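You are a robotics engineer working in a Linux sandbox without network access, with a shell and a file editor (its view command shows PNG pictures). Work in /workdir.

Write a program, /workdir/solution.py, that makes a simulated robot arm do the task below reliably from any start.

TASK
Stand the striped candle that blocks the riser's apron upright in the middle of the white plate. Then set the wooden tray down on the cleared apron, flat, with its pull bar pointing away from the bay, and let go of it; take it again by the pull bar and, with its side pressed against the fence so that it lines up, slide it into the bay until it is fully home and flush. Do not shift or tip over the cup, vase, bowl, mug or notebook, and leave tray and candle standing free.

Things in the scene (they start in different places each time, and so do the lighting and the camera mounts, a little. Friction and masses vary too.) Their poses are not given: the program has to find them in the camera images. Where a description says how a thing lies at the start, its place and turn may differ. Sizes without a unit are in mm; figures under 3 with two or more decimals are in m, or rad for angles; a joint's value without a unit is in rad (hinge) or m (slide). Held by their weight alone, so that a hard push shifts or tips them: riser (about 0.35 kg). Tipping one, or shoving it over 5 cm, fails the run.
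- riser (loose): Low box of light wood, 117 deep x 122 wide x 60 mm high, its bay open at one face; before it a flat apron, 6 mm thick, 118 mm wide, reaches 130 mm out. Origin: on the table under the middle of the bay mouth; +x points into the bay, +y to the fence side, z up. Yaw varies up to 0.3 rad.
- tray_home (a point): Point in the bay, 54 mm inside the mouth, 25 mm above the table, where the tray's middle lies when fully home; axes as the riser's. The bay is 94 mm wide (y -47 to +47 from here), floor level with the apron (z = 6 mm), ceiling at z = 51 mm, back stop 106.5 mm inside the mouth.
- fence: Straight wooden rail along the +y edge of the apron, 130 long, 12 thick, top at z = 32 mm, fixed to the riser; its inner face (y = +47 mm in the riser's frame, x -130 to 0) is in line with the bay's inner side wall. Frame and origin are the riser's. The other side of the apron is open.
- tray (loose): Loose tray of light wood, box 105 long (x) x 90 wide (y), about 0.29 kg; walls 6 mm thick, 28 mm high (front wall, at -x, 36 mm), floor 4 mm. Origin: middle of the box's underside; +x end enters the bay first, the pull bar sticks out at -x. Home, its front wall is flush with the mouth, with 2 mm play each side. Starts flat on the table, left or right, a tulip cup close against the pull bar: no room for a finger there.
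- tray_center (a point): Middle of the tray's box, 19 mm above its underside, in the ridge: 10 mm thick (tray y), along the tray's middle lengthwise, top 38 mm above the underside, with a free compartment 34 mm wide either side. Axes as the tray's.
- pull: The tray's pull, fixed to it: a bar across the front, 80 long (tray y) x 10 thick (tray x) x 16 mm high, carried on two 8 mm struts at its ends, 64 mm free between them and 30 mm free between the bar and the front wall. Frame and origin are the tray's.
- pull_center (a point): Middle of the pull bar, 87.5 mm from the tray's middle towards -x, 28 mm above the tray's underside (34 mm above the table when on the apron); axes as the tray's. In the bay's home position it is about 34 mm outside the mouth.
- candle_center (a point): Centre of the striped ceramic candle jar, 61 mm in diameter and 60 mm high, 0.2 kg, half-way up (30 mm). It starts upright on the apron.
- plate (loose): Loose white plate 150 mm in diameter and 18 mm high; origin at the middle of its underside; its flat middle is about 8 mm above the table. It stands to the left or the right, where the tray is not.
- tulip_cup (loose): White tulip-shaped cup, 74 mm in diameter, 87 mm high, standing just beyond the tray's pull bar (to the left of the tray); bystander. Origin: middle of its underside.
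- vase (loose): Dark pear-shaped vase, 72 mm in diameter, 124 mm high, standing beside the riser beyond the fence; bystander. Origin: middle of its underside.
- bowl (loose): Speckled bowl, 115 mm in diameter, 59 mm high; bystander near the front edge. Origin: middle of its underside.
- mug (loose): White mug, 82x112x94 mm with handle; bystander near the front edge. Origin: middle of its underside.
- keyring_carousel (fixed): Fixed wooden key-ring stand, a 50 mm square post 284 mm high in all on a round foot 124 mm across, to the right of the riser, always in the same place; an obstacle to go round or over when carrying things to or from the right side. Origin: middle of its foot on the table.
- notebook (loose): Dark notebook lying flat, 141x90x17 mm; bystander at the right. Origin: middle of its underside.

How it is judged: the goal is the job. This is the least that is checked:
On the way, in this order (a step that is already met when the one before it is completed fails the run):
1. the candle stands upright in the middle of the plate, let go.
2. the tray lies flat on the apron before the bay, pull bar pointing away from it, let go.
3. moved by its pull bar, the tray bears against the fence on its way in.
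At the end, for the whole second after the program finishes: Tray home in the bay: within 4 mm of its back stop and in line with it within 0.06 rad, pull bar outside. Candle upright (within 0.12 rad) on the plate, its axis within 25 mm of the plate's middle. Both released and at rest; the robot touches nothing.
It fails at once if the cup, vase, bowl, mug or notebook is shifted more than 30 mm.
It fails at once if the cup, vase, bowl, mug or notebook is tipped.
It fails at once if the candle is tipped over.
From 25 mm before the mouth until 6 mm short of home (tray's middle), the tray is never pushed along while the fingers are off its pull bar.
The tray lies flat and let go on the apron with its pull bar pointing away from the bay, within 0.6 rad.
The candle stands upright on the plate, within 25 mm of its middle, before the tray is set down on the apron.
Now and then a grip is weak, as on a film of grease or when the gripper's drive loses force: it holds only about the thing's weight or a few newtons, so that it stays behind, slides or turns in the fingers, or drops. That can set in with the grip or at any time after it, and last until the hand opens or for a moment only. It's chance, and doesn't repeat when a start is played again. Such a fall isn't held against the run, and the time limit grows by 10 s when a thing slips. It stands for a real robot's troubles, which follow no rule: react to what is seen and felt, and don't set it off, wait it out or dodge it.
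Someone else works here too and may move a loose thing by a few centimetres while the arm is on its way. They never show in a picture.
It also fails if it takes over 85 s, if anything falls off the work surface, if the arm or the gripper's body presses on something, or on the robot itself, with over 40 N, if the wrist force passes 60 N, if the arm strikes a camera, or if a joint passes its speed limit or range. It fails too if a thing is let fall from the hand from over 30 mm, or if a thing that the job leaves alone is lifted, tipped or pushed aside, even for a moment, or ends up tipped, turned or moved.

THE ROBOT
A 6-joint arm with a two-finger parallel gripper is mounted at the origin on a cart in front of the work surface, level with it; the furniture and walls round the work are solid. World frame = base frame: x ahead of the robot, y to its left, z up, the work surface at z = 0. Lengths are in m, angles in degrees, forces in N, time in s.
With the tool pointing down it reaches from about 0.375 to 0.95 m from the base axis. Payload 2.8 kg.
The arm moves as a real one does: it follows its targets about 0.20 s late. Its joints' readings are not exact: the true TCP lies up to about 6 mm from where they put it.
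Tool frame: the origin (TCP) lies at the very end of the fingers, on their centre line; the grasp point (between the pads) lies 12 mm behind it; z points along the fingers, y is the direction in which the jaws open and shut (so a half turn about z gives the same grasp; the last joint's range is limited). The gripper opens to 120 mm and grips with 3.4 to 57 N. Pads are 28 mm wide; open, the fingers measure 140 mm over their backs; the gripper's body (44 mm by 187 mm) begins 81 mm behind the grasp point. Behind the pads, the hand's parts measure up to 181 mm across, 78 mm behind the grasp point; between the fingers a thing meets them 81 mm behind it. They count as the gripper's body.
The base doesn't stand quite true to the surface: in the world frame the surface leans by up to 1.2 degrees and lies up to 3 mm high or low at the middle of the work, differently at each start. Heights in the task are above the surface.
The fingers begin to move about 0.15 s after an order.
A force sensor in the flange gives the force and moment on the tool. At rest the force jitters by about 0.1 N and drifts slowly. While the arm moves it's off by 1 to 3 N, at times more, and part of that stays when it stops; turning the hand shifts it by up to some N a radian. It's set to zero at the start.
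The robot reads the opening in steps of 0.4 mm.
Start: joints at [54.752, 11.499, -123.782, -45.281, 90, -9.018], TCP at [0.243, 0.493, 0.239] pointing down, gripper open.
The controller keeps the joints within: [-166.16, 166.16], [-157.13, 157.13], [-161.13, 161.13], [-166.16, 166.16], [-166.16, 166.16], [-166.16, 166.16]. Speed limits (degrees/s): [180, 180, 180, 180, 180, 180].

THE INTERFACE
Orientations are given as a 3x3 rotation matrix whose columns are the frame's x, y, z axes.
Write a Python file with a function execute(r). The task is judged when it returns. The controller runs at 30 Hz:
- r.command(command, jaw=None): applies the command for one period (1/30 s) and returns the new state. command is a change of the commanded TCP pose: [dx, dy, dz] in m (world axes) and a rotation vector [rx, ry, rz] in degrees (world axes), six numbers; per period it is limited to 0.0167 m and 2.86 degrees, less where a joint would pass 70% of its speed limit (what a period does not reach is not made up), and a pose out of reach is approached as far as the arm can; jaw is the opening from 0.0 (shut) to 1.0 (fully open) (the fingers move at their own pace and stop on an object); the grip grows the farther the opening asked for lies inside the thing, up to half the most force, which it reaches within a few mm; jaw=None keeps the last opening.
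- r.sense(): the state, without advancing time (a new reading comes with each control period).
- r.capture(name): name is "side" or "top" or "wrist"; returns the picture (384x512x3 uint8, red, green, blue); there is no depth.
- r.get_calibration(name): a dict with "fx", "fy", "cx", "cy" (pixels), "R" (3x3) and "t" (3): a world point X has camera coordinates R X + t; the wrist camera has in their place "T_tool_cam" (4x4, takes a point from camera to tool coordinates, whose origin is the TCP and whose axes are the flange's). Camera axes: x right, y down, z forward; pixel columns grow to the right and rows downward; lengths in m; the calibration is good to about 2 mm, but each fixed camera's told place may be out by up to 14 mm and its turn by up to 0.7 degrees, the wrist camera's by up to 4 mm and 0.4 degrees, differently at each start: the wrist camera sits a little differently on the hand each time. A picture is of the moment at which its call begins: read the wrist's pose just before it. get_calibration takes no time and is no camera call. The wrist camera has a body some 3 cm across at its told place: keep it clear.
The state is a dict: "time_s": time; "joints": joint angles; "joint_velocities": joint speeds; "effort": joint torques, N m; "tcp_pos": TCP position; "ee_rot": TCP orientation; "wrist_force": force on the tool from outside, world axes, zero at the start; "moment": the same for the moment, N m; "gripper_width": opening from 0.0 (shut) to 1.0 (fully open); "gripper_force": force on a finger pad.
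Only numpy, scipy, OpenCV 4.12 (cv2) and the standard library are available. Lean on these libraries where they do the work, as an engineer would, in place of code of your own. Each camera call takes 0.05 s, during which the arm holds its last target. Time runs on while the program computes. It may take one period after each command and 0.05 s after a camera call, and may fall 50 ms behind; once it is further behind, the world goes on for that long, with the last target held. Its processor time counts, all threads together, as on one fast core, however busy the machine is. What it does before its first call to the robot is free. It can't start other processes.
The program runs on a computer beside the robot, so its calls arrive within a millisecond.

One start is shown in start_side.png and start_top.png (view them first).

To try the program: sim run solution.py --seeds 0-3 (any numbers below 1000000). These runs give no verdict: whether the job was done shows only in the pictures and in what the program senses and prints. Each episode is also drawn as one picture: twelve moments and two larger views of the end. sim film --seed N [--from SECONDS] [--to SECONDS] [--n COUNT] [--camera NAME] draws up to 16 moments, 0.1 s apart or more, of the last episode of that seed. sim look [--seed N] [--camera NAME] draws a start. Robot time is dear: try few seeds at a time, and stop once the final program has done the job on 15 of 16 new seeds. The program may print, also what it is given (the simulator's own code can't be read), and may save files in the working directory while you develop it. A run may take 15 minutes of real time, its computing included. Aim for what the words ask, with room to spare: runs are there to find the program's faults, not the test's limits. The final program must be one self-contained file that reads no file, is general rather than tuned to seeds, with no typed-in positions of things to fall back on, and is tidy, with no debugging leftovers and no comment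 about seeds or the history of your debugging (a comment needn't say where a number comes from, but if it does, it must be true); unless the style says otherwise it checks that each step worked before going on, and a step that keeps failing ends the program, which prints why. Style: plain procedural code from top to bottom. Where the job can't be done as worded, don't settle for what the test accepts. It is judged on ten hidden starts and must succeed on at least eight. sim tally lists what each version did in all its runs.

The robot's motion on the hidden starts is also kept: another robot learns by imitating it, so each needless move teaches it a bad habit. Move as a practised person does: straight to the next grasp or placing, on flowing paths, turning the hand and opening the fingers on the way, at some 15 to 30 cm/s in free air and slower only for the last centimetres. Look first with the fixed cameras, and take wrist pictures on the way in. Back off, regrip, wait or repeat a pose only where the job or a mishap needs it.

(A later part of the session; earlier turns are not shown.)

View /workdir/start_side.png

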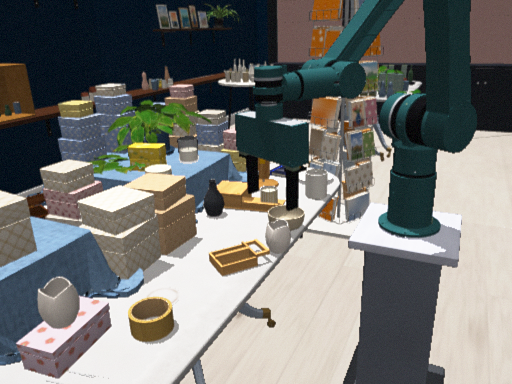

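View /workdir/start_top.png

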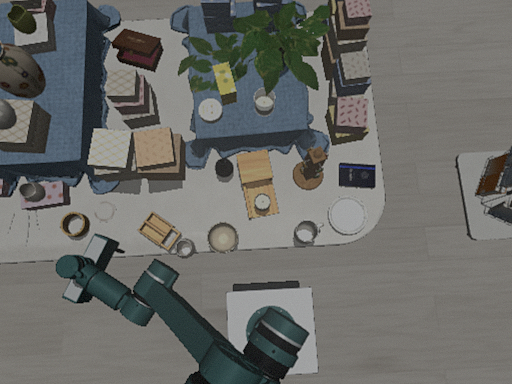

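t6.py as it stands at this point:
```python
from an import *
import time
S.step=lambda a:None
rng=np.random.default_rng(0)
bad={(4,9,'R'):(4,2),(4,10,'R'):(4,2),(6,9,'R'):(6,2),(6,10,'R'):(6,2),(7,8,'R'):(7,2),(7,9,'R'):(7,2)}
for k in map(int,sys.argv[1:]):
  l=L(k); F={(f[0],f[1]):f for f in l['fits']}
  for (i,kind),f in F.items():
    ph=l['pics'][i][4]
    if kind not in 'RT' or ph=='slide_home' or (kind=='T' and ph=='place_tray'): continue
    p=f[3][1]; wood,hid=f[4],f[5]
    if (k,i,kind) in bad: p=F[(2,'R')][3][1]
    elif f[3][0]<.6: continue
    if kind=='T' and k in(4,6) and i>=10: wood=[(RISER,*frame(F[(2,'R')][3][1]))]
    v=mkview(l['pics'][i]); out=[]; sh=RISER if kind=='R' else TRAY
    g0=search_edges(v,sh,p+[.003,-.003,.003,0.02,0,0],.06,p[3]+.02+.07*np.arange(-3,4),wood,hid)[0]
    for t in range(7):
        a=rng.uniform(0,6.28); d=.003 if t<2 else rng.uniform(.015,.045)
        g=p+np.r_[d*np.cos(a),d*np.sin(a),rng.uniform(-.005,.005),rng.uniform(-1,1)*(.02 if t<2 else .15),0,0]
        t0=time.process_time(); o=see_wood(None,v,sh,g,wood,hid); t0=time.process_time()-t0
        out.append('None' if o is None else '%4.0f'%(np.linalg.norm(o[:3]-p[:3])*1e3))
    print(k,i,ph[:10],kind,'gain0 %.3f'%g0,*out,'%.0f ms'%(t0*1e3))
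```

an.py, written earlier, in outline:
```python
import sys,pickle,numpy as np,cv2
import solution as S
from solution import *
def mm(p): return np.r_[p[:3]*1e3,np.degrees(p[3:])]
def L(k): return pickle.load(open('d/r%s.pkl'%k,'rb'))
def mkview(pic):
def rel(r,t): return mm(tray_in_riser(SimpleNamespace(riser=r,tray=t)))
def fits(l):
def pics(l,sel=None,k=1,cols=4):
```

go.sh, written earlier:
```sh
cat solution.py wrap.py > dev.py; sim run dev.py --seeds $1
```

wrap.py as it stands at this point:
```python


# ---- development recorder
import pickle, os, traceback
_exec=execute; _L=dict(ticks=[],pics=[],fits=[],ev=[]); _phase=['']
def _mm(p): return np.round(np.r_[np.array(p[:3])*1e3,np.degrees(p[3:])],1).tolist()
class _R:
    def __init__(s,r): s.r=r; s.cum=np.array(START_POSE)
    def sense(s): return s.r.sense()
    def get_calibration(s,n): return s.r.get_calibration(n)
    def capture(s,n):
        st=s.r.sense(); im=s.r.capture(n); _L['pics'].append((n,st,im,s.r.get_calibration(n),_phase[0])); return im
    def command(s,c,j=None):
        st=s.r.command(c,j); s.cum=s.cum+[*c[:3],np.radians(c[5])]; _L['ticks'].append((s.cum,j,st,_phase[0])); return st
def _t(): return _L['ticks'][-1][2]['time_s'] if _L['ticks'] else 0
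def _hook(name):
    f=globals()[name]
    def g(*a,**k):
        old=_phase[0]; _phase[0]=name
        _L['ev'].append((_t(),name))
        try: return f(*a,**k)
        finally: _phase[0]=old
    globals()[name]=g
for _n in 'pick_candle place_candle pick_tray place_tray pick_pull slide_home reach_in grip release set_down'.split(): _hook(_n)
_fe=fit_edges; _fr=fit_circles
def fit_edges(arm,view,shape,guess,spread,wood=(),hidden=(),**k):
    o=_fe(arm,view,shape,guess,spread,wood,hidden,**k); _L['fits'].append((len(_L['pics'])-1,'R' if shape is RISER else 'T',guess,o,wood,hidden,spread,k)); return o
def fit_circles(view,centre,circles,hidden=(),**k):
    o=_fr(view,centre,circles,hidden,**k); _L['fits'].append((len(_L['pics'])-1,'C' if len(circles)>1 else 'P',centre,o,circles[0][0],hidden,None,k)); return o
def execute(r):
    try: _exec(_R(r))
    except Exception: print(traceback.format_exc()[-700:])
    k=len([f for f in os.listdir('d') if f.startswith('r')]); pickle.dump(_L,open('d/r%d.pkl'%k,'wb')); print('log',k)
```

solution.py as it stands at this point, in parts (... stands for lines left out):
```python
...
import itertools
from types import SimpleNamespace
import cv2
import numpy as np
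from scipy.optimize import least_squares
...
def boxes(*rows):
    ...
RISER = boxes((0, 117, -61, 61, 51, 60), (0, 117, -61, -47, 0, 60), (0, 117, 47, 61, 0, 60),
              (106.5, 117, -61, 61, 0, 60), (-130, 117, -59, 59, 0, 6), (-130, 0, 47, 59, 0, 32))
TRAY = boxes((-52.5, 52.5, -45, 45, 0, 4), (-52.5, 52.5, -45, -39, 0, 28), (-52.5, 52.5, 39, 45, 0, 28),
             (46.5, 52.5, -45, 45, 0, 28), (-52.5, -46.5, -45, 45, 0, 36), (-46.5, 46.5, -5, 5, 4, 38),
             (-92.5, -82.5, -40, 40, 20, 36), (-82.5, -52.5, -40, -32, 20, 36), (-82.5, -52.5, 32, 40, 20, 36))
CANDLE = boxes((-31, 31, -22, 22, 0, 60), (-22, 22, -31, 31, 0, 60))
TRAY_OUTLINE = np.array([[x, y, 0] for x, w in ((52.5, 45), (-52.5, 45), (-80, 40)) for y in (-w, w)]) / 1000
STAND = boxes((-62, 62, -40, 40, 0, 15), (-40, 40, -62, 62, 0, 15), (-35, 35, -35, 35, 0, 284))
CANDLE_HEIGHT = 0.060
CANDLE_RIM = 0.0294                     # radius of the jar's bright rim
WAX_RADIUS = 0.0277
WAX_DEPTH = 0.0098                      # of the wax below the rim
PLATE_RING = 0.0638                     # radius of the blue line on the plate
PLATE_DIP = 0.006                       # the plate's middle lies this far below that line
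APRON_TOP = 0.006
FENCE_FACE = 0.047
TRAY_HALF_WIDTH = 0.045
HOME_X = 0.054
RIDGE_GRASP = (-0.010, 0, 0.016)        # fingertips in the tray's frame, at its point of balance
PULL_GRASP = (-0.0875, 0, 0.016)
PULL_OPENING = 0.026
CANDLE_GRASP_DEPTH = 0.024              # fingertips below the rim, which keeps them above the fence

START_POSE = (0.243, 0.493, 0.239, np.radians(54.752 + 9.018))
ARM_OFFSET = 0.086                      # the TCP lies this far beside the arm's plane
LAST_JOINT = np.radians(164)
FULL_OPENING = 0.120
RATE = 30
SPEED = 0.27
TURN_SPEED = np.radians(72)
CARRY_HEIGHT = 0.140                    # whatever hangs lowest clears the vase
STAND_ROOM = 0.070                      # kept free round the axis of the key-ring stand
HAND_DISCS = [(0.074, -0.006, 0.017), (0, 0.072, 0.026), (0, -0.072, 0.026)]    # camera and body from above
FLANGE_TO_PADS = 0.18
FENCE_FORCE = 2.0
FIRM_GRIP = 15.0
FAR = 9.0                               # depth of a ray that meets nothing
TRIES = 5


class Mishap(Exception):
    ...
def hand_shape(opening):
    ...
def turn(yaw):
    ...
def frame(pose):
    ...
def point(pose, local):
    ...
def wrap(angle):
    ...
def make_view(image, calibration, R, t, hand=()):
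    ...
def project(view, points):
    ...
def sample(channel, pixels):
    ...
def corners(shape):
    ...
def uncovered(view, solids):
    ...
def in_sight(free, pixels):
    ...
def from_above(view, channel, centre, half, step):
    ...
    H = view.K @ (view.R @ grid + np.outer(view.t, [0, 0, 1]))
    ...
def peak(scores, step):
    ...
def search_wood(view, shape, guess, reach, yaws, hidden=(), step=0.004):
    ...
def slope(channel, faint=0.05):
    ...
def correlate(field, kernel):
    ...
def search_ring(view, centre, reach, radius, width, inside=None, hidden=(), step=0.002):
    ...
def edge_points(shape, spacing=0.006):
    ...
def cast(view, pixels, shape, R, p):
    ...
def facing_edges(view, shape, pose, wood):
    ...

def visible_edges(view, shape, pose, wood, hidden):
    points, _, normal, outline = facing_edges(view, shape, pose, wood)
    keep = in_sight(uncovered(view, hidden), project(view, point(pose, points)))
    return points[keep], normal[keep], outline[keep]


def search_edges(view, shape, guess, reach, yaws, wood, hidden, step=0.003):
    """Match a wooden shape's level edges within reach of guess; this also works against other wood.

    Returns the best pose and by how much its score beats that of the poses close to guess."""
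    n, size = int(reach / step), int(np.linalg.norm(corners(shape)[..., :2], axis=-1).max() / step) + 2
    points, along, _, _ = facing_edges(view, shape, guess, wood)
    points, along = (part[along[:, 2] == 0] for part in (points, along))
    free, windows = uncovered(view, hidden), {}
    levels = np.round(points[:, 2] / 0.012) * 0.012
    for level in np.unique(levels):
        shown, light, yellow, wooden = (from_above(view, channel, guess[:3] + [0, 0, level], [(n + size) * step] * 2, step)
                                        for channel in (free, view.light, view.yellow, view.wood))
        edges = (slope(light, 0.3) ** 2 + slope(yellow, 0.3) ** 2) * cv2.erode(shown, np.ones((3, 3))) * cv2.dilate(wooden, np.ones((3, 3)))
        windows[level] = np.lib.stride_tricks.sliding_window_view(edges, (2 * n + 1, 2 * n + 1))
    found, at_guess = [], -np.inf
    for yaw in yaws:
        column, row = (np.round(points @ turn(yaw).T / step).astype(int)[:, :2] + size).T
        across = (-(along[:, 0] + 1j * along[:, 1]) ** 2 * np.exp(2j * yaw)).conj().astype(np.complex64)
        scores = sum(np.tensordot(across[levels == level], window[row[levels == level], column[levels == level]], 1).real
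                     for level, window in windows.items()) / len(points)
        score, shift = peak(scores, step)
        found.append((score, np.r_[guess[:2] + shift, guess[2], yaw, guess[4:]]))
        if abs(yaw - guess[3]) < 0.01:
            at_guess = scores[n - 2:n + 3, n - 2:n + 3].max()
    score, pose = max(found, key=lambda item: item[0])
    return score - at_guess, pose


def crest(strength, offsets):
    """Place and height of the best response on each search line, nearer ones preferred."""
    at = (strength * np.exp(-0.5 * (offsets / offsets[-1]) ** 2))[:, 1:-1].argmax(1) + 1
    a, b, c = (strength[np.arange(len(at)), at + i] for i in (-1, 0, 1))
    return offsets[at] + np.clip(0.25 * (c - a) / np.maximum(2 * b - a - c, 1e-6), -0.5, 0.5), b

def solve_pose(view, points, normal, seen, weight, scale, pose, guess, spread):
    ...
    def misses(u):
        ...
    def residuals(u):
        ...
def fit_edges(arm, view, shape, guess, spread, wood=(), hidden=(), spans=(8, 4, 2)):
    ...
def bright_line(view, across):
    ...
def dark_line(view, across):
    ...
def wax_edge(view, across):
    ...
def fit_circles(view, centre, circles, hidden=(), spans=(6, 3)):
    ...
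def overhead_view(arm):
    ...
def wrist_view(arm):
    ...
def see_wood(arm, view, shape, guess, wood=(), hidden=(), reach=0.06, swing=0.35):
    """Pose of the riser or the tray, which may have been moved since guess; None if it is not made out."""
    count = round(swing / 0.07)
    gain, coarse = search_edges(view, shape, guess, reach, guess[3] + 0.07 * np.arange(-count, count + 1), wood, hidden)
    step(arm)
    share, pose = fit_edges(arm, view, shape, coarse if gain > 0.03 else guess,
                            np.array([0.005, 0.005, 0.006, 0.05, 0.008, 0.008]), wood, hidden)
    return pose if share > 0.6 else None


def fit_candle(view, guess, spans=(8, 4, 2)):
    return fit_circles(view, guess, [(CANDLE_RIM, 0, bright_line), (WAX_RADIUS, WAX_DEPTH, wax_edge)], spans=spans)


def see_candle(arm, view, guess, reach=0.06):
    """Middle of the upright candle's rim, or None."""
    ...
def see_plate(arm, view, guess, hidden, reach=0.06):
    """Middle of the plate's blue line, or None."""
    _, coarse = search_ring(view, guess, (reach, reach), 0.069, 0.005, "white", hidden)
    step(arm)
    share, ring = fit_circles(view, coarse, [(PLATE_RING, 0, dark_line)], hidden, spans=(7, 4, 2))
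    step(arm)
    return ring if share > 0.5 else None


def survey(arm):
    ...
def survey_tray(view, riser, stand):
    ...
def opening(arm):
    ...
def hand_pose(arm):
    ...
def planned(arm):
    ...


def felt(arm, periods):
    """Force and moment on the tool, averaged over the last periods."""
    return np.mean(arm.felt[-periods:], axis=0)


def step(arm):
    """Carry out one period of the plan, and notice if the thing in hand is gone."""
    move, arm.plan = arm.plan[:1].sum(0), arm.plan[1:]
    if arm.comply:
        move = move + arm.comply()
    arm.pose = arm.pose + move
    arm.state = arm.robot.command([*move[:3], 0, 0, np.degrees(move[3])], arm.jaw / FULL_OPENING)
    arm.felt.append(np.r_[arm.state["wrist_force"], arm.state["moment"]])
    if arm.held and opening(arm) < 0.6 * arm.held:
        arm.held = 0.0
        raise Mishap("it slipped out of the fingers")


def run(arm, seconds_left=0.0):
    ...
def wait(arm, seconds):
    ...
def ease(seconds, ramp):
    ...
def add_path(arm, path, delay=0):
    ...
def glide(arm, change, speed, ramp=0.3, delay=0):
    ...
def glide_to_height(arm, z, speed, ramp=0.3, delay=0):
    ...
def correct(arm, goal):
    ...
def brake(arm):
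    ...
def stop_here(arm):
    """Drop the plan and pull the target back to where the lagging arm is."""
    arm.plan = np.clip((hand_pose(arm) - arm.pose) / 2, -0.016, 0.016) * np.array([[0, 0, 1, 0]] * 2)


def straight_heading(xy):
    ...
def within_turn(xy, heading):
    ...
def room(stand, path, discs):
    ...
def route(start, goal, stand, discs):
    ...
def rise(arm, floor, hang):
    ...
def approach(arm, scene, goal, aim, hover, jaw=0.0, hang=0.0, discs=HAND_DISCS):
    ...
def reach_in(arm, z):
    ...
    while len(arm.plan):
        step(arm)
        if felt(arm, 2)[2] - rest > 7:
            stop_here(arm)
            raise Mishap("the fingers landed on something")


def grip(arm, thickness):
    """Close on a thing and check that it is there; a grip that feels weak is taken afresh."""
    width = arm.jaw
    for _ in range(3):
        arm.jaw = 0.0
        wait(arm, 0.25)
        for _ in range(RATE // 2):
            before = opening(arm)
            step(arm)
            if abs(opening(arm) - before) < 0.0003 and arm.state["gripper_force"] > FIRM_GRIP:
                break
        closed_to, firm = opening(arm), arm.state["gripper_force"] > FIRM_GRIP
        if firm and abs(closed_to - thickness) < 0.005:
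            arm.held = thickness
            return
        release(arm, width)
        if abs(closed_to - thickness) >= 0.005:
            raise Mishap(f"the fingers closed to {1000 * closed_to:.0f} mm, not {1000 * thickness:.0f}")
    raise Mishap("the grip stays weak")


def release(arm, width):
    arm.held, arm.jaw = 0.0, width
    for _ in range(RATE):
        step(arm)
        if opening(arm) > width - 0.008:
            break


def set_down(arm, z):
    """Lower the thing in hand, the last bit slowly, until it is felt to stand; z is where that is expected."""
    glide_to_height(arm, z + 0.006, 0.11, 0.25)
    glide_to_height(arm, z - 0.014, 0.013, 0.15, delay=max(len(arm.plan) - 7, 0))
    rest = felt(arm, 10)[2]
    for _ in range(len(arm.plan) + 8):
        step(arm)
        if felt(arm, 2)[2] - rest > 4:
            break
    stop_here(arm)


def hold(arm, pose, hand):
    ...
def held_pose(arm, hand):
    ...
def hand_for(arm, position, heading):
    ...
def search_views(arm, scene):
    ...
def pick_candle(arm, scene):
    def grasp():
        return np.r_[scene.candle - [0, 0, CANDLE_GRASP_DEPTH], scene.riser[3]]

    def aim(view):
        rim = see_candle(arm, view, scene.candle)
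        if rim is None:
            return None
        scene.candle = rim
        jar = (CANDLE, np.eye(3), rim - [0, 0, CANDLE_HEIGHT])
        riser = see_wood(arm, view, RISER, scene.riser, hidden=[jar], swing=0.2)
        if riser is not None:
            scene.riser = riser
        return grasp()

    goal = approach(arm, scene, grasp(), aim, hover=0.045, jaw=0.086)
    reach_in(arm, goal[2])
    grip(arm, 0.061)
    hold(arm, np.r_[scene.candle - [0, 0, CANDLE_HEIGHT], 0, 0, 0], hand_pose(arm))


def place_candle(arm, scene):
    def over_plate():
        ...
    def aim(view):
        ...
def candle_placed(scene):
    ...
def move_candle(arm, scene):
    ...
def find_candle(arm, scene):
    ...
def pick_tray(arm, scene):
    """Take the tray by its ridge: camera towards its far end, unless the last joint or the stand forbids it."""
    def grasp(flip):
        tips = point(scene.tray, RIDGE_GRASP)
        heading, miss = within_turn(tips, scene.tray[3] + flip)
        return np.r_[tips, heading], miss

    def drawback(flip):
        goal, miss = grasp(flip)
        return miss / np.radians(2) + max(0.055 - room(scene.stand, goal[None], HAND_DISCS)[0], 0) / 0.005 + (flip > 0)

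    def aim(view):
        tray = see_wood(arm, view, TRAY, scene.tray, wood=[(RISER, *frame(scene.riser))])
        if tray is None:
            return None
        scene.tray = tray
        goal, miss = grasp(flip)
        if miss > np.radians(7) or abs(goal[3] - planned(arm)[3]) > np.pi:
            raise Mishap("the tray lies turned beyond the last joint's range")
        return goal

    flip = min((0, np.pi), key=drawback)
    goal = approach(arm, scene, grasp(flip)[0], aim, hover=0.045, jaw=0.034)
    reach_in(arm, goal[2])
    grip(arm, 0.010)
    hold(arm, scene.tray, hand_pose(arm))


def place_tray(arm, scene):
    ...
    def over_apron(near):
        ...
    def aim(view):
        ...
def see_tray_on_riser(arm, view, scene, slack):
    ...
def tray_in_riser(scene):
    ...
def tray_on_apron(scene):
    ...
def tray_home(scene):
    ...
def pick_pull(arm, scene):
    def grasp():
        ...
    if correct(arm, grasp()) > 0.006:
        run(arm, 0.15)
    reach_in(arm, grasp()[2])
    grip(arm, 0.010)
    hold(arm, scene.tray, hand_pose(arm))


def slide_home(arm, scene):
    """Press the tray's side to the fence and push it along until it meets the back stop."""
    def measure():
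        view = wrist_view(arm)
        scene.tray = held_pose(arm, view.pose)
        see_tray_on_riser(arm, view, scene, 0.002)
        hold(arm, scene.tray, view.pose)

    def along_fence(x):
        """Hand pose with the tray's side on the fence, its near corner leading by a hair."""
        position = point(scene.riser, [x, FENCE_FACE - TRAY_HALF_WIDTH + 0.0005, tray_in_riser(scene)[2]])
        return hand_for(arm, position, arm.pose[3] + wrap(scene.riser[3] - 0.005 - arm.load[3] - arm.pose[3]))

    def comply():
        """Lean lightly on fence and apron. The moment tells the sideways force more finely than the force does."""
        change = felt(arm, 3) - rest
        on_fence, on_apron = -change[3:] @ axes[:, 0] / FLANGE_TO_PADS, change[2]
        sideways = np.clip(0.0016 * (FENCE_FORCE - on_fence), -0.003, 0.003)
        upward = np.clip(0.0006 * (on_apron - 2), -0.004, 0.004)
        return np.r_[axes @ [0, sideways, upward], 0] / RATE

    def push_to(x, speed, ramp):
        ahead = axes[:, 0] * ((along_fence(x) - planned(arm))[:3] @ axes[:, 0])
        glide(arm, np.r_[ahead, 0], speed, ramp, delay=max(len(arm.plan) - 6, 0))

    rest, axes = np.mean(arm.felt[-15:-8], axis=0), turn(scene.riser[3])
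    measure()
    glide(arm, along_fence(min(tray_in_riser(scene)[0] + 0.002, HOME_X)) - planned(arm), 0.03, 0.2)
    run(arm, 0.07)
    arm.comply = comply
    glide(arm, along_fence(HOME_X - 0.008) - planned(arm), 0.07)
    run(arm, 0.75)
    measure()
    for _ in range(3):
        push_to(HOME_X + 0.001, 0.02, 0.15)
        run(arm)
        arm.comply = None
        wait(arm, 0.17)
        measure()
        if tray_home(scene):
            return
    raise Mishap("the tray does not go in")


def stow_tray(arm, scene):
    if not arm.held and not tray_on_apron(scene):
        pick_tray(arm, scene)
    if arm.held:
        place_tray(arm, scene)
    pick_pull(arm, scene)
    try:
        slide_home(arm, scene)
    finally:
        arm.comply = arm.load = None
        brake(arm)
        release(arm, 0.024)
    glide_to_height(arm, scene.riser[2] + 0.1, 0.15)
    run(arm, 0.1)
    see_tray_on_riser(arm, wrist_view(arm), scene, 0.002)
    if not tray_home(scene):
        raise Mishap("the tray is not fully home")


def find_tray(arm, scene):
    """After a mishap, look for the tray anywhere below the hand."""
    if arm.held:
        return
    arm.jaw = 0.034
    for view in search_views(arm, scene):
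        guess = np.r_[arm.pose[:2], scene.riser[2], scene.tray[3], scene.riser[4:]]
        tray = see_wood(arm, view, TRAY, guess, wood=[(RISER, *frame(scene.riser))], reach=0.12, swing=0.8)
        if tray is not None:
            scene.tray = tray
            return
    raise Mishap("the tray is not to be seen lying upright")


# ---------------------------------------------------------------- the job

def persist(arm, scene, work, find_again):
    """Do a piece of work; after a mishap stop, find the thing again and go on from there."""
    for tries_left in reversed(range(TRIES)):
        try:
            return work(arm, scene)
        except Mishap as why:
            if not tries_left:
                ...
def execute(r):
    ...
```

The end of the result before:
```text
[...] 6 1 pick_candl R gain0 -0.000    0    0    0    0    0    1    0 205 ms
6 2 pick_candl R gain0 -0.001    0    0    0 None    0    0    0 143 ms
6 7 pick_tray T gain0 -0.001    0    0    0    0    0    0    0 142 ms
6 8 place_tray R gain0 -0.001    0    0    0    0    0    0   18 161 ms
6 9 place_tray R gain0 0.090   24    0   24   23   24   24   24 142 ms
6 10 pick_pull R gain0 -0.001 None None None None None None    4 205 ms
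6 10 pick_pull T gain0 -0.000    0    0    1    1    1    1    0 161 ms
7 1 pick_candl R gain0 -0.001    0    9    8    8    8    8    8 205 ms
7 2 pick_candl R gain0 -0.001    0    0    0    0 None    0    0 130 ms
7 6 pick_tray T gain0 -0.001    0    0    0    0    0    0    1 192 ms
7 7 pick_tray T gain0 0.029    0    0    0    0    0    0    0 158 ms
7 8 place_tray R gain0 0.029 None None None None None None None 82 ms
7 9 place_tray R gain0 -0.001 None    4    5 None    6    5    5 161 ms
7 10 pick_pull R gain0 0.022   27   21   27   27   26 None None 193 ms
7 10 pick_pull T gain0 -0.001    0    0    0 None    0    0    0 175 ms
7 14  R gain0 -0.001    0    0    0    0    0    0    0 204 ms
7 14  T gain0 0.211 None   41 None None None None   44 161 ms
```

```bash
cd /workdir; cat > ed.py <<'E'
s=open('solution.py').read()
def rep(a,b):
    global s
    assert a in s,a
    s=s.replace(a,b)
def block(a,b,new):
    global s
    i=s.index(a); j=s.index(b,i); s=s[:i]+new+s[j:]
def done(): open('solution.py','w').write(s)
E
python3 - <<'E'
from ed import *
block('def search_edges','def crest','''def search_edges(view, shape, guess, reach, yaws, wood, hidden, step=0.003):
    """Match a wooden shape's level edges within reach of guess; this also works against other wood.

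    Returns by how much the best pose beats those close to guess, and that pose."""
    n, size = int(reach / step), int(np.linalg.norm(corners(shape)[..., :2], axis=-1).max() / step) + 2
    points, along, _, _ = facing_edges(view, shape, guess, wood)
    points, along = points[along[:, 2] == 0][::2], along[along[:, 2] == 0][::2]
    heights, level = np.unique(np.round(points[:, 2] / 0.012 + 0.01) * 0.012, return_inverse=True)
    free, maps, patch = uncovered(view, hidden), [], np.ones((3, 3))
    for height in heights:
        shown, light, yellow, wooden = (from_above(view, channel, guess[:3] + [0, 0, height], [(n + size) * step] * 2, step)
                                        for channel in (free, view.light, view.yellow, view.wood))
        edges = (slope(light, 0.3) ** 2 + slope(yellow, 0.3) ** 2) * cv2.dilate(wooden, patch)
        lengthwise = (edges * np.exp(-2j * guess[3])).real.astype(np.float32)
        maps.append([(np.clip(sign * lengthwise, 0, 1) - 0.4) * cv2.erode(shown, patch) for sign in (-1, 1)])
    windows = np.lib.stride_tricks.sliding_window_view(np.array(maps), (2 * n + 1, 2 * n + 1), axis=(2, 3))
    found, at_guess = [], 0.0
    for yaw in yaws:
        column, row, _ = np.round(points @ turn(yaw).T / step).astype(int).T + size
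        scores = windows[level, along[:, 1].astype(int), row, column].mean(0)
        score, shift = peak(scores, step)
        found.append((score, np.r_[guess[:2] + shift, guess[2], yaw, guess[4:]]))
        if abs(yaw - guess[3]) < 0.01:
            at_guess = scores[n - 2:n + 3, n - 2:n + 3].max()
    score, pose = max(found, key=lambda item: item[0])
    return score - at_guess, pose


''')
block('    share, pose = fit_edges(arm, view, shape, coarse','def fit_candle','''    spread = np.array([0.005, 0.005, 0.006, 0.05, 0.008, 0.008])
    share, pose = fit_edges(arm, view, shape, guess, spread, wood, hidden)
    if share < 0.6 or gain > 0.02:
        moved_share, moved = fit_edges(arm, view, shape, coarse, spread, wood, hidden)
        if moved_share > max(share + 0.05, 0.7):
            return moved
    return pose if share > 0.6 else None


''')
done()
E
export OPENBLAS_NUM_THREADS=1; python3 t6.py 3 4 5 6 7; python3 -m cProfile -s tottime t6.py 3 | sed -n 10,32p
```

```text
3 1 pick_candl R gain0 -0.000    1    1    1    1    0    1    0 124 ms
3 2 pick_candl R gain0 -0.001    2    2    2    2    2    2    2 60 ms
3 6 pick_tray T gain0 -0.001    0    0    0    0    0    0    0 81 ms
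3 7 pick_tray T gain0 0.022    0    0    0    0    0    0    0 68 ms
3 8 place_tray R gain0 0.111    1    1    4    1    1    1    3 81 ms
3 9 place_tray R gain0 0.037    0    0 None None   26   25 None 70 ms
3 10 pick_pull R gain0 0.001    0    0    0    0    2    0    0 84 ms
3 10 pick_pull T gain0 0.004    0    0    0    0 None    0    0 65 ms
3 14  R gain0 0.092    0    0 None    0    0    3    0 128 ms
3 14  T gain0 0.199 None    1 None None   38 None None 45 ms
4 1 pick_candl R gain0 -0.001    1    1    1    1    1    1    1 80 ms
4 2 pick_candl R gain0 -0.001    0    0    0    0    0    0    0 85 ms
4 6 pick_tray T gain0 -0.001    0    1    0    0    0    0    0 78 ms
4 7 pick_tray T gain0 0.004    0    0    0    0    0    0    0 78 ms
4 8 place_tray R gain0 -0.000    0    1    0    0    0    0 None 89 ms
4 9 place_tray R gain0 0.020    1    1 None   27 None    1    1 99 ms
4 10 pick_pull R gain0 -0.001    1    4    5    4    5    4 None 93 ms
4 10 pick_pull T gain0 0.053    0    0    0    0    0    0    0 83 ms
5 2 pick_candl R gain0 0.022    0    0    0    0    0    0    0 86 ms
5 4 pick_candl R gain0 -0.001    0    0    0    0    0    0    0 60 ms
5 5 pick_candl R gain0 -0.001    0    0    0   38    0    0    0 63 ms
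5 7 pick_candl R gain0 -0.001    0    0    0    0    0    0    0 62 ms
5 8 pick_candl R gain0 -0.001    0    0    0    0    0    0    0 63 ms
5 12 pick_tray T gain0 -0.000    0    0    0    0    0    0    0 73 ms
5 13 pick_tray T gain0 -0.000    0    0    0    0    0    0    0 66 ms
5 14 place_tray R gain0 0.077    1    0    1    0    1    0    1 74 ms
5 15 place_tray R gain0 0.066    2    2 None None   15 None   28 62 ms
5 16 pick_pull R gain0 -0.001    0    0    0    0    0    1    0 81 ms
5 16 pick_pull T gain0 -0.001    0    0    0    0    0    0    0 102 ms
5 20  R gain0 0.025    2    0 None    0    2    0    2 105 ms
5 20  T gain0 0.094    1    1 None None None None   37 104 ms
6 1 pick_candl R gain0 -0.000    0    0    0    0    0    1    0 101 ms
6 2 pick_candl R gain0 -0.000    0    0    0    0    0    0    0 65 ms
6 7 pick_tray T gain0 -0.001    0    0    0    0    0    0    0 64 ms
6 8 place_tray R gain0 0.039    0    0    0    0    0    0    0 74 ms
6 9 place_tray R gain0 0.039    0    0 None None None None None 87 ms
6 10 pick_pull R gain0 0.000 None None None None None None None 87 ms
6 10 pick_pull T gain0 -0.001    0    0    0    1    1    1    0 74 ms
7 1 pick_candl R gain0 0.056    0    9 None None None None   11 111 ms
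7 2 pick_candl R gain0 -0.000    0    0    0    0    0    0    0 68 ms
7 6 pick_tray T gain0 -0.001    0    0    0    0    0    0    1 86 ms
7 7 pick_tray T gain0 0.011    0    0    0    0    0    0    0 95 ms
7 8 place_tray R gain0 0.003 None None None None None None None 38 ms
7 9 place_tray R gain0 0.004    4    4    5    5    6    5    5 62 ms
7 10 pick_pull R gain0 0.013    1    0 None None None None None 90 ms
7 10 pick_pull T gain0 0.006    0    0 None    1 None None None 94 ms
7 14  R gain0 0.003    0    0    0    0    0    0    0 69 ms
7 14  T gain0 0.076    3    2 None None None None None 48 ms
3 14  T gain0 0.199 None    1 None None   38 None None 54 ms
         2246763 function calls (2228422 primitive calls) in 7.280 seconds

   Ordered by: internal time

   ncalls  tottime  percall  cumtime  percall filename:lineno(function)
    32978    0.920    0.000    0.920    0.000 {Rodrigues}
    31706    0.655    0.000    0.655    0.000 {method 'reduce' of 'numpy.ufunc' objects}
     1420    0.366    0.000    1.043    0.001 solution.py:216(cast)
     1108    0.331    0.000    0.331    0.000 {warpPerspective}
    16865    0.307    0.000    0.414    0.000 _index_tricks_impl.py:344(__getitem__)
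    17143    0.291    0.000    0.291    0.000 solution.py:109(project)
   130656    0.254    0.000    0.258    0.000 {built-in method numpy.array}
    14535    0.153    0.000    2.025    0.000 solution.py:294(residuals)
       80    0.147    0.002    1.337    0.017 solution.py:254(search_edges)
    15623    0.146    0.000    1.211    0.000 solution.py:85(point)
    16069    0.134    0.000    1.097    0.000 solution.py:81(frame)
      554    0.133    0.000    0.188    0.000 solution.py:171(slope)
      446    0.121    0.000    0.407    0.001 solution.py:204(edge_points)
      446    0.097    0.000    1.663    0.004 solution.py:227(facing_edges)
    14896    0.092    0.000    1.584    0.000 solution.py:291(misses)
    88/85    0.083    0.001    0.086    0.001 {built-in method _imp.create_dynamic}
     2171    0.080    0.000    0.080    0.000 {remap}
```

```bash
cd /workdir; python3 - <<'E'
from ed import *
block('def step(arm)','def run(','''def reachable(pose):
    """The pose moved out, if need be, from the base to where the folded elbow lets the hand be."""
    ahead = WRIST_LINK + np.sqrt(max(FOLDED_ARM ** 2 - (pose[2] - FOLD_HEIGHT) ** 2, 0))
    return np.r_[pose[:2] * max(np.hypot(ahead, ARM_OFFSET) / np.hypot(*pose[:2]), 1), pose[2:]]


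def step(arm):
    """Carry out one period of the plan, and notice if the thing in hand is gone."""
    target, arm.plan = arm.pose + arm.plan[:1].sum(0), arm.plan[1:]
    if arm.comply:
        target += arm.comply()
    move, arm.pose = reachable(target) - reachable(arm.pose), target
    arm.state = arm.robot.command([*move[:3], 0, 0, np.degrees(move[3])], arm.jaw / FULL_OPENING)
    arm.felt.append(np.r_[arm.state["wrist_force"], arm.state["moment"]])
    if arm.held and opening(arm) < 0.6 * arm.held:
        arm.held = 0.0
        raise Mishap("it slipped out of the fingers")


''')
rep("LAST_JOINT =","WRIST_LINK, FOLDED_ARM, FOLD_HEIGHT = 0.200, 0.141, 0.090       # these set the arm's inner reach\nLAST_JOINT =")
rep("    arm.plan = np.clip((hand_pose(arm) - arm.pose) / 2, -0.016, 0.016) * np.array([[0, 0, 1, 0]] * 2)","    back = hand_pose(arm)[2] - arm.pose[2]\n    periods = int(abs(back) / 0.012) + 1\n    arm.plan = np.array([[0, 0, back / periods, 0]] * periods)")
block('def grip(','def release','''def grip(arm, thickness):
    """Close the fingers and check that the thing is between them."""
    width, arm.jaw = arm.jaw, 0.0
    wait(arm, 0.25)
    for _ in range(RATE // 2):
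        before = opening(arm)
        step(arm)
        if abs(opening(arm) - before) < 0.0003:
            break
    closed_to = opening(arm)
    if abs(closed_to - thickness) > 0.005:
        release(arm, width)
        raise Mishap(f"the fingers closed to {1000 * closed_to:.0f} mm, not {1000 * thickness:.0f}")
    arm.held = thickness


def take(arm, scene, pose, thickness):
    """Grip the thing at pose and start to lift it; a grip that gives way at once is taken afresh."""
    width, z = arm.jaw, arm.pose[2]
    for _ in range(3):
        grip(arm, thickness)
        hold(arm, pose, hand_pose(arm))
        rise(arm, scene.riser[2], -arm.load[2])
        while arm.state["gripper_force"] > FIRM_GRIP:
            if arm.pose[2] > z + 0.025 or not len(arm.plan):
                return
            step(arm)
        arm.plan = arm.plan[:0]
        glide_to_height(arm, z + 0.002, 0.25, 0.07)
        release(arm, width)
        reach_in(arm, z)
    raise Mishap("the grip stays weak")


''')
rep('''    grip(arm, 0.061)
    hold(arm, np.r_[scene.candle - [0, 0, CANDLE_HEIGHT], 0, 0, 0], hand_pose(arm))''','''    take(arm, scene, np.r_[scene.candle - [0, 0, CANDLE_HEIGHT], 0, 0, 0], 0.061)''')
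rep('''    reach_in(arm, goal[2])
    grip(arm, 0.010)
    hold(arm, scene.tray, hand_pose(arm))''','''    reach_in(arm, goal[2])
    take(arm, scene, scene.tray, 0.010)''')
rep("return ring if share > 0.5 else None","return ring if share > 0.5 and abs(ring[2] - guess[2]) < 0.018 else None")
rep("z - 0.014, 0.013","z - 0.02, 0.013")
block('def slide_home','def stow_tray','''def slide_home(arm, scene):
    """Press the tray's side to the fence and push it along until it meets the back stop."""
    def measure():
        view = wrist_view(arm)
        scene.tray = held_pose(arm, view.pose)
        see_tray_on_riser(arm, view, scene, 0.002)
        hold(arm, scene.tray, view.pose)

    def along_fence(x):
        """Hand pose with the tray's side on the fence, its near corner leading by a hair."""
        position = point(scene.riser, [x, FENCE_FACE - TRAY_HALF_WIDTH, tray_in_riser(scene)[2]])
        return hand_for(arm, position, arm.pose[3] + wrap(scene.riser[3] - 0.005 - arm.load[3] - arm.pose[3]))

    def beyond_fence():
        return (hand_pose(arm) - touching)[:3] @ axes[:, 1]

    def comply():
        """Lean on fence and apron, but not so far as to shove the light riser along."""
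        change = felt(arm, 3) - rest
        on_fence = -change[3:] @ axes[:, 0] / FLANGE_TO_PADS          # the moment reads finer than the force
        sideways = np.clip(0.004 * (FENCE_FORCE - on_fence), -0.002, np.clip(2 * (0.004 - beyond_fence()), 0, 0.005))
        upward = np.clip(0.001 * (change[2] - np.clip(change[2], 1, 7)), -0.004, 0.004)
        return np.r_[axes @ [0, sideways, upward], 0] / RATE

    rest, axes = np.mean(arm.felt[-15:-8], axis=0), turn(scene.riser[3])
    measure()
    touching = along_fence(min(tray_in_riser(scene)[0] + 0.002, HOME_X))
    glide(arm, (touching - planned(arm)) * [1, 1, 0, 1] + np.r_[0.001 * axes[:, 1], 0], 0.035, 0.2)
    run(arm)
    arm.comply = comply
    for _ in range(RATE // 2):
        if beyond_fence() > -0.0005:
            break
        step(arm)
    glide(arm, along_fence(HOME_X - 0.008) - along_fence(tray_in_riser(scene)[0] + 0.002), 0.07)
    run(arm, 0.75)
    measure()
    for _ in range(3):
        ahead = axes[:, 0] * ((along_fence(HOME_X + 0.001) - planned(arm))[:3] @ axes[:, 0])
        glide(arm, np.r_[ahead, 0], 0.02, 0.15, delay=max(len(arm.plan) - 6, 0))
        run(arm)
        arm.comply = None
        wait(arm, 0.17)
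        measure()
        if tray_home(scene):
            return
    raise Mishap("the tray does not go in")


''')
rep("FENCE_FORCE = 2.0","FENCE_FORCE = 1.8")
block('def find_tray','# ---------------------------------------------------------------- the job','''def find_tray(arm, scene):
    """After a mishap, look for the tray anywhere below the hand, and check on the riser."""
    if arm.held:
        return
    if arm.load is not None:
        x, y, _, yaw = held_pose(arm, arm.pose)[:4]
        scene.tray = np.r_[x, y, scene.riser[2] + 0.003, yaw, scene.riser[4:]]
        arm.load, arm.jaw = None, 0.034
    for view in search_views(arm, scene):
        tray = see_wood(arm, view, TRAY, scene.tray, wood=[(RISER, *frame(scene.riser))], reach=0.13, swing=0.8)
        if tray is not None:
            riser = see_wood(arm, view, RISER, scene.riser, wood=[(TRAY, *frame(tray))], swing=0.2)
            scene.tray, scene.riser = tray, scene.riser if riser is None else riser
            return
    raise Mishap("the tray is not to be seen lying upright")


''')
done()
w=open('wrap.py').read()
w=w.replace("_fe=fit_edges;","_sv=survey\ndef survey(arm):\n    o=_sv(arm); _L['survey']=dict(vars(o)); return o\n_fe=fit_edges;")
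open('wrap.py','w').write(w)
E
cat > sm.py <<'E'
from an import *
for k in sys.argv[1:]:
    l=L(k); sv=l['survey']; print('== log',k,'T %.1f'%l['ticks'][-1][2]['time_s'],'grips',sum(n=='grip' for t,n in l['ev']),'j6 %.0f j3 %.0f'%(max(abs(x[2]['joints'][5]) for x in l['ticks']),min(x[2]['joints'][2] for x in l['ticks'])))
    def row(kind,phs,ref):
        out=[]
        for i,kk,g,(sh,p),*_ in l['fits']:
            if kk==kind and l['pics'][i][4] in phs: out.append('%d:%.2f(%s)'%(i,sh,','.join('%.0f'%a for a in mm(p-ref[:len(p)])[:4])))
        print(' ',kind,mm(ref)[:4],*out)
    row('C',['pick_candle'],sv['candle']); row('P',['place_candle'],sv['plate']); row('T',['pick_tray'],sv['tray']); row('R',['pick_candle','place_tray','pick_pull','slide_home',''],sv['riser'])
    out=[]
    for i,kk,g,(sh,p),*_ in l['fits']:
        if kk=='R': r=p
        if kk=='P': pl=p
        if kk=='C' and l['pics'][i][4]=='place_candle': c=(sh,p)
        if kk=='T' and l['pics'][i][4] in('pick_pull','slide_home','') and i>3: out.append('%d:%.2f(%s)'%(i,sh,','.join('%.1f'%a for a in rel(r,p))))
    try: print('  candle-plate %.2f'%c[0],(c[1]-pl)*1e3,' tray',*out)
    except NameError: pass
    ev=[t for t,n in l['ev'] if n=='slide_home']
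    if ev:
        T=[x[2] for x in l['ticks'] if x[2]['time_s']>=ev[-1]-.5 and x[3] in('grip','slide_home','reach_in')]; A=turn(r[3]); M0=np.mean([x['moment'] for x in T[:6]],0); F0=np.mean([x['wrist_force'] for x in T[:6]],0)
        X=np.array([(x['tcp_pos']-r[:3])@A[:,0] for x in T])+.0875; f=np.array([-(x['moment']-M0)@A[:,0]/.18 for x in T]); fz=np.array([x['wrist_force'][2]-F0[2] for x in T])
        B=[(X>=a)&(X<a+.015) for a in np.arange(-.055,.05,.015)]
        print('  fence N',np.array([f[b].mean() for b in B if b.any()]),'Fz',np.array([fz[b].mean() for b in B if b.any()]))
E
sh go.sh 1-6 | grep -v drawn; python3 sm.py 8 9 10 11 12 13
```

```text
seed 1: ran (27.74 s, 0.46 s of it while the program computed)
  peaks (forces smoothed over 0.04 s; joint_speed as a share of its limit): {'wrist_N': 6.93, 'joint_speed': 0.41}
  printed:
    Done: the candle stands on the plate and the tray is home.
    log 8
seed 2: ran (27.34 s, 0.36 s of it while the program computed)
  peaks (forces smoothed over 0.04 s; joint_speed as a share of its limit): {'wrist_N': 20.45, 'joint_speed': 0.38}; upsets: ['plate was moved 19 mm at 5.8 s']
  printed:
    Trying again: the tray is not seen where it should lie on the riser.
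    Stopped: the tray is not to be seen lying upright.
    log 11
seed 3: ran (27.92 s, 0.17 s of it while the program computed)
  peaks (forces smoothed over 0.04 s; joint_speed as a share of its limit): {'wrist_N': 12.91, 'joint_speed': 0.4}; upsets: ['plate was moved 25 mm at 5.5 s']
  printed:
    Trying again: the tray is not seen where it should lie on the riser.
    Stopped: the tray is not to be seen lying upright.
    log 9
seed 4: ran (27.47 s, 0.08 s of it while the program computed)
  peaks (forces smoothed over 0.04 s; joint_speed as a share of its limit): {'wrist_N': 19.84, 'joint_speed': 0.5}
  printed:
    Done: the candle stands on the plate and the tray is home.
    log 10
seed 5: ran (25.43 s, 0.15 s of it while the program computed)
  peaks (forces smoothed over 0.04 s; joint_speed as a share of its limit): {'wrist_N': 12.23, 'joint_speed': 0.47}
  printed:
    Done: the candle stands on the plate and the tray is home.
    log 13
seed 6: ran (26.97 s, 0.23 s of it while the program computed)
  peaks (forces smoothed over 0.04 s; joint_speed as a share of its limit): {'wrist_N': 20.27, 'joint_speed': 0.39}
  printed:
    Trying again: the tray is not seen where it should lie on the riser.
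    Stopped: the tray is not to be seen lying upright.
    log 12
6 run
== log 8 T 26.4 grips 3 j6 139 j3 -158
  C [409.6  94.   66. ] 1:0.97(11,-17,1) 2:0.99(11,-17,1)
  P [402. 470.  14.] 3:1.00(12,-11,-2) 4:1.00(13,-12,-1)
  T [ 382. -261.    0.  176.] 6:0.31(8,-4,2,-0) 6:0.92(7,-22,-0,0) 7:0.91(6,-21,1,-0)
  R [494.  124.    0.   18.3] 1:0.21(-0,-4,-1,-2) 1:0.90(9,-25,-8,-3) 2:0.97(7,-21,-4,-3) 8:0.83(8,-16,-8,-3) 9:0.98(7,-20,-4,-3) 10:0.75(6,-22,-5,-3) 11:0.81(7,-22,-5,-3) 12:0.88(8,-20,-4,-3) 13:0.75(7,-20,-4,-3) 14:0.93(7,-20,-4,-3)
  candle-plate 0.99 [ 0.3  1.5 51.8]  tray 10:0.83(-60.9,-3.7,6.8,0.0) 11:0.72(-63.2,-3.7,8.6,-0.1) 12:0.46(-9.5,1.9,6.7,-0.1) 13:0.56(55.2,1.7,6.0,-0.1) 14:0.72(54.9,1.4,6.4,-0.1)
  fence N [1.4 1.3 1.4 1.  0.9 0.9 1.4 1.7] Fz [ 3.4  1.5 -0.3 -2.8 -2.5 -0.3  3.2  5.3]
== log 9 T 26.6 grips 3 j6 97 j3 -158
  C [446.2  52.4  66. ] 1:1.00(2,11,-1) 2:1.00(2,9,-5)
  P [ 438. -314.   14.] 3:0.94(-27,31,-8) 4:0.95(-26,32,-8)
  T [490. 468.   0. 107.] 6:0.55(-1,3,-4,0) 6:0.94(-3,9,-3,0) 7:0.87(-2,9,-1,0)
  R [510.   60.    0.    4.6] 1:0.92(-1,8,-7,-2) 1:0.91(-1,8,-7,-2) 2:0.97(-3,10,-5,-2) 8:0.75(-1,8,-6,-2) 9:0.95(-3,9,-4,-2) 9:0.80(-19,9,-5,-2) 10:0.82(-2,11,-5,-2) 11:0.59(-2,12,-5,-2) 12:0.63(-1,13,-4,-2)
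  candle-plate 1.00 [ 0.8 -1.7 53.4]  tray 10:0.81(-61.1,-4.4,6.3,-0.1) 11:0.47(-60.0,-4.6,7.3,0.2) 12:0.34(-8.7,2.4,7.2,-0.1) 13:0.27(-9.8,3.5,5.4,0.0) 13:0.29(85.3,-114.7,7.5,-4.0) 14:0.26(-11.2,3.4,5.7,1.2) 14:0.20(55.9,-68.7,6.4,3.1)
  fence N [1.7 1.2 1.  1.1] Fz [9.5 4.2 2.4 0.1]
== log 10 T 26.2 grips 4 j6 133 j3 -151
  C [462.2 -19.6  66. ] 1:0.60(18,-6,9) 2:0.93(19,-7,0)
  P [442. 350.  14.] 3:1.00(4,-1,-4) 4:1.00(6,-2,-3)
  T [ 399. -298.    0.   83.] 6:0.16(-0,-2,2,1) 6:0.91(14,-6,-1,3) 7:0.99(11,-2,-0,1) 7:0.99(11,-2,-0,1)
  R [542.   -8.    0.    4.6] 1:0.58(1,-7,-6,2) 1:0.81(13,-4,-4,3) 2:0.98(12,-4,-5,2) 8:0.97(11,-1,-4,2) 9:0.99(12,-4,-5,2) 9:0.60(-22,-8,-5,2) 10:0.75(11,-1,-5,2) 11:0.80(12,-0,-5,2) 12:0.80(11,-0,-5,2) 13:0.85(11,-0,-5,2) 14:0.89(11,-0,-5,2)
  candle-plate 1.00 [ 0.7  1.2 52.9]  tray 10:0.89(-60.2,-4.7,6.4,-0.3) 11:0.82(-59.5,-4.5,7.6,-0.1) 12:0.59(-8.5,1.5,6.8,-0.5) 13:0.74(53.1,1.6,7.9,-0.2) 14:0.75(54.3,1.7,9.1,-0.2)
  fence N [2.3 2.8 2.8 3.  2.8 2.5 2.2 0.3] Fz [17.  15.8 12.8  9.1  8.   7.   3.5 -3.4]
== log 11 T 26.0 grips 3 j6 75 j3 -156
  C [500.   96.6  66. ] 1:1.00(-10,-7,-1) 2:1.00(-10,-6,-2)
  P [436. 352.  14.] 3:1.00(-25,-3,2) 4:1.00(-8,-12,0)
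  T [ 480. -310.    0.  274.] 6:0.36(6,-1,-1,-0) 6:0.92(-17,-3,-8,-1) 7:0.97(-16,-1,-9,-0)
  R [586.   80.    0.  -13.8] 1:0.04(1,-1,1,2) 1:0.92(-19,-13,-6,-1) 2:1.00(-21,-8,-4,-1) 8:0.77(-21,-4,-6,-1) 9:0.98(-21,-7,-5,-0) 9:0.71(-52,0,-5,-0) 10:0.74(-18,-8,-5,-0) 11:0.67(-16,-8,-5,-1) 12:0.10(-17,-6,-6,-1)
  candle-plate 1.00 [ 1.7  1.5 52.8]  tray 10:0.93(-60.3,-4.4,7.1,0.3) 11:0.82(-59.9,-4.3,7.6,0.4) 12:0.75(-9.0,3.7,8.3,-0.2) 13:0.45(-7.1,3.7,8.2,-0.5) 13:0.42(-21.0,4.0,5.1,-3.5) 14:0.40(-9.6,4.0,8.1,-0.7) 14:0.66(21.7,-4.9,7.8,0.4)
  fence N [1.7 1.2 1.1 1.6] Fz [16.4 11.5  8.4  6.1]
== log 12 T 25.7 grips 3 j6 95 j3 -148
  C [478.2  95.6  66. ] 1:0.44(6,3,14) 2:0.81(6,2,6)
  P [394. 446.  14.] 3:1.00(6,0,7) 4:1.00(8,1,4)
  T [ 446. -303.    0.   49.] 6:0.95(-6,4,-4,1) 7:0.98(-5,10,3,1)
  R [566.  104.    0.   -4.6] 2:0.98(-4,-1,0,0) 8:0.87(-5,1,1,0) 9:0.96(-4,-1,-0,0) 9:0.53(-38,2,-0,0) 10:0.75(-3,2,-0,0) 11:0.81(-2,2,0,0) 12:0.08(-1,2,1,0)
  candle-plate 0.90 [-0.4  0.5 55. ]  tray 10:0.91(-61.8,-5.1,6.5,0.1) 11:0.86(-60.2,-4.6,6.8,0.0) 12:0.80(-11.3,6.0,5.2,-0.4) 13:0.42(-11.2,5.6,4.3,-0.3) 13:0.13(79.2,-108.8,6.1,0.4) 14:0.40(-13.6,5.6,6.3,-0.7) 14:0.11(59.3,-103.3,4.2,1.5)
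  fence N [2.1 1.1 1.2 1.8] Fz [14.1  9.8  6.4  5.6]
== log 13 T 24.1 grips 3 j6 109 j3 -151
  C [454.9 -18.8  66. ] 1:0.46(7,13,27) 2:0.79(8,-3,-5)
  P [494. 228.  14.] 3:0.96(6,7,-1) 4:0.91(7,7,-3)
  T [ 446. -310.    0.   64.] 6:0.94(4,5,-3,1) 7:0.95(6,3,-10,1)
  R [554.  -28.    0.   -9.2] 1:0.81(2,-2,-9,2) 2:0.88(1,-1,-8,2) 8:0.82(2,3,-6,2) 9:0.99(-0,-1,-8,2) 9:0.53(-31,3,-8,2) 10:0.54(1,3,-9,1) 11:0.57(0,3,-8,1) 12:0.90(0,6,-8,1) 13:0.93(0,6,-8,1) 14:0.96(-0,6,-8,1)
  candle-plate 0.88 [-0.   0.6 53.8]  tray 10:0.92(-60.9,-3.1,6.9,0.1) 11:0.87(-57.9,-2.3,6.9,-0.1) 12:0.72(-9.0,0.9,5.3,-0.5) 13:0.73(52.7,1.1,5.3,-0.5) 14:0.87(52.9,1.0,6.3,-0.4)
  fence N [0.6 2.1 1.9 1.7 1.8 2.  1.9 1.7] Fz [10.6  8.1  6.4  5.9  6.9  7.   6.5  5.7]
```

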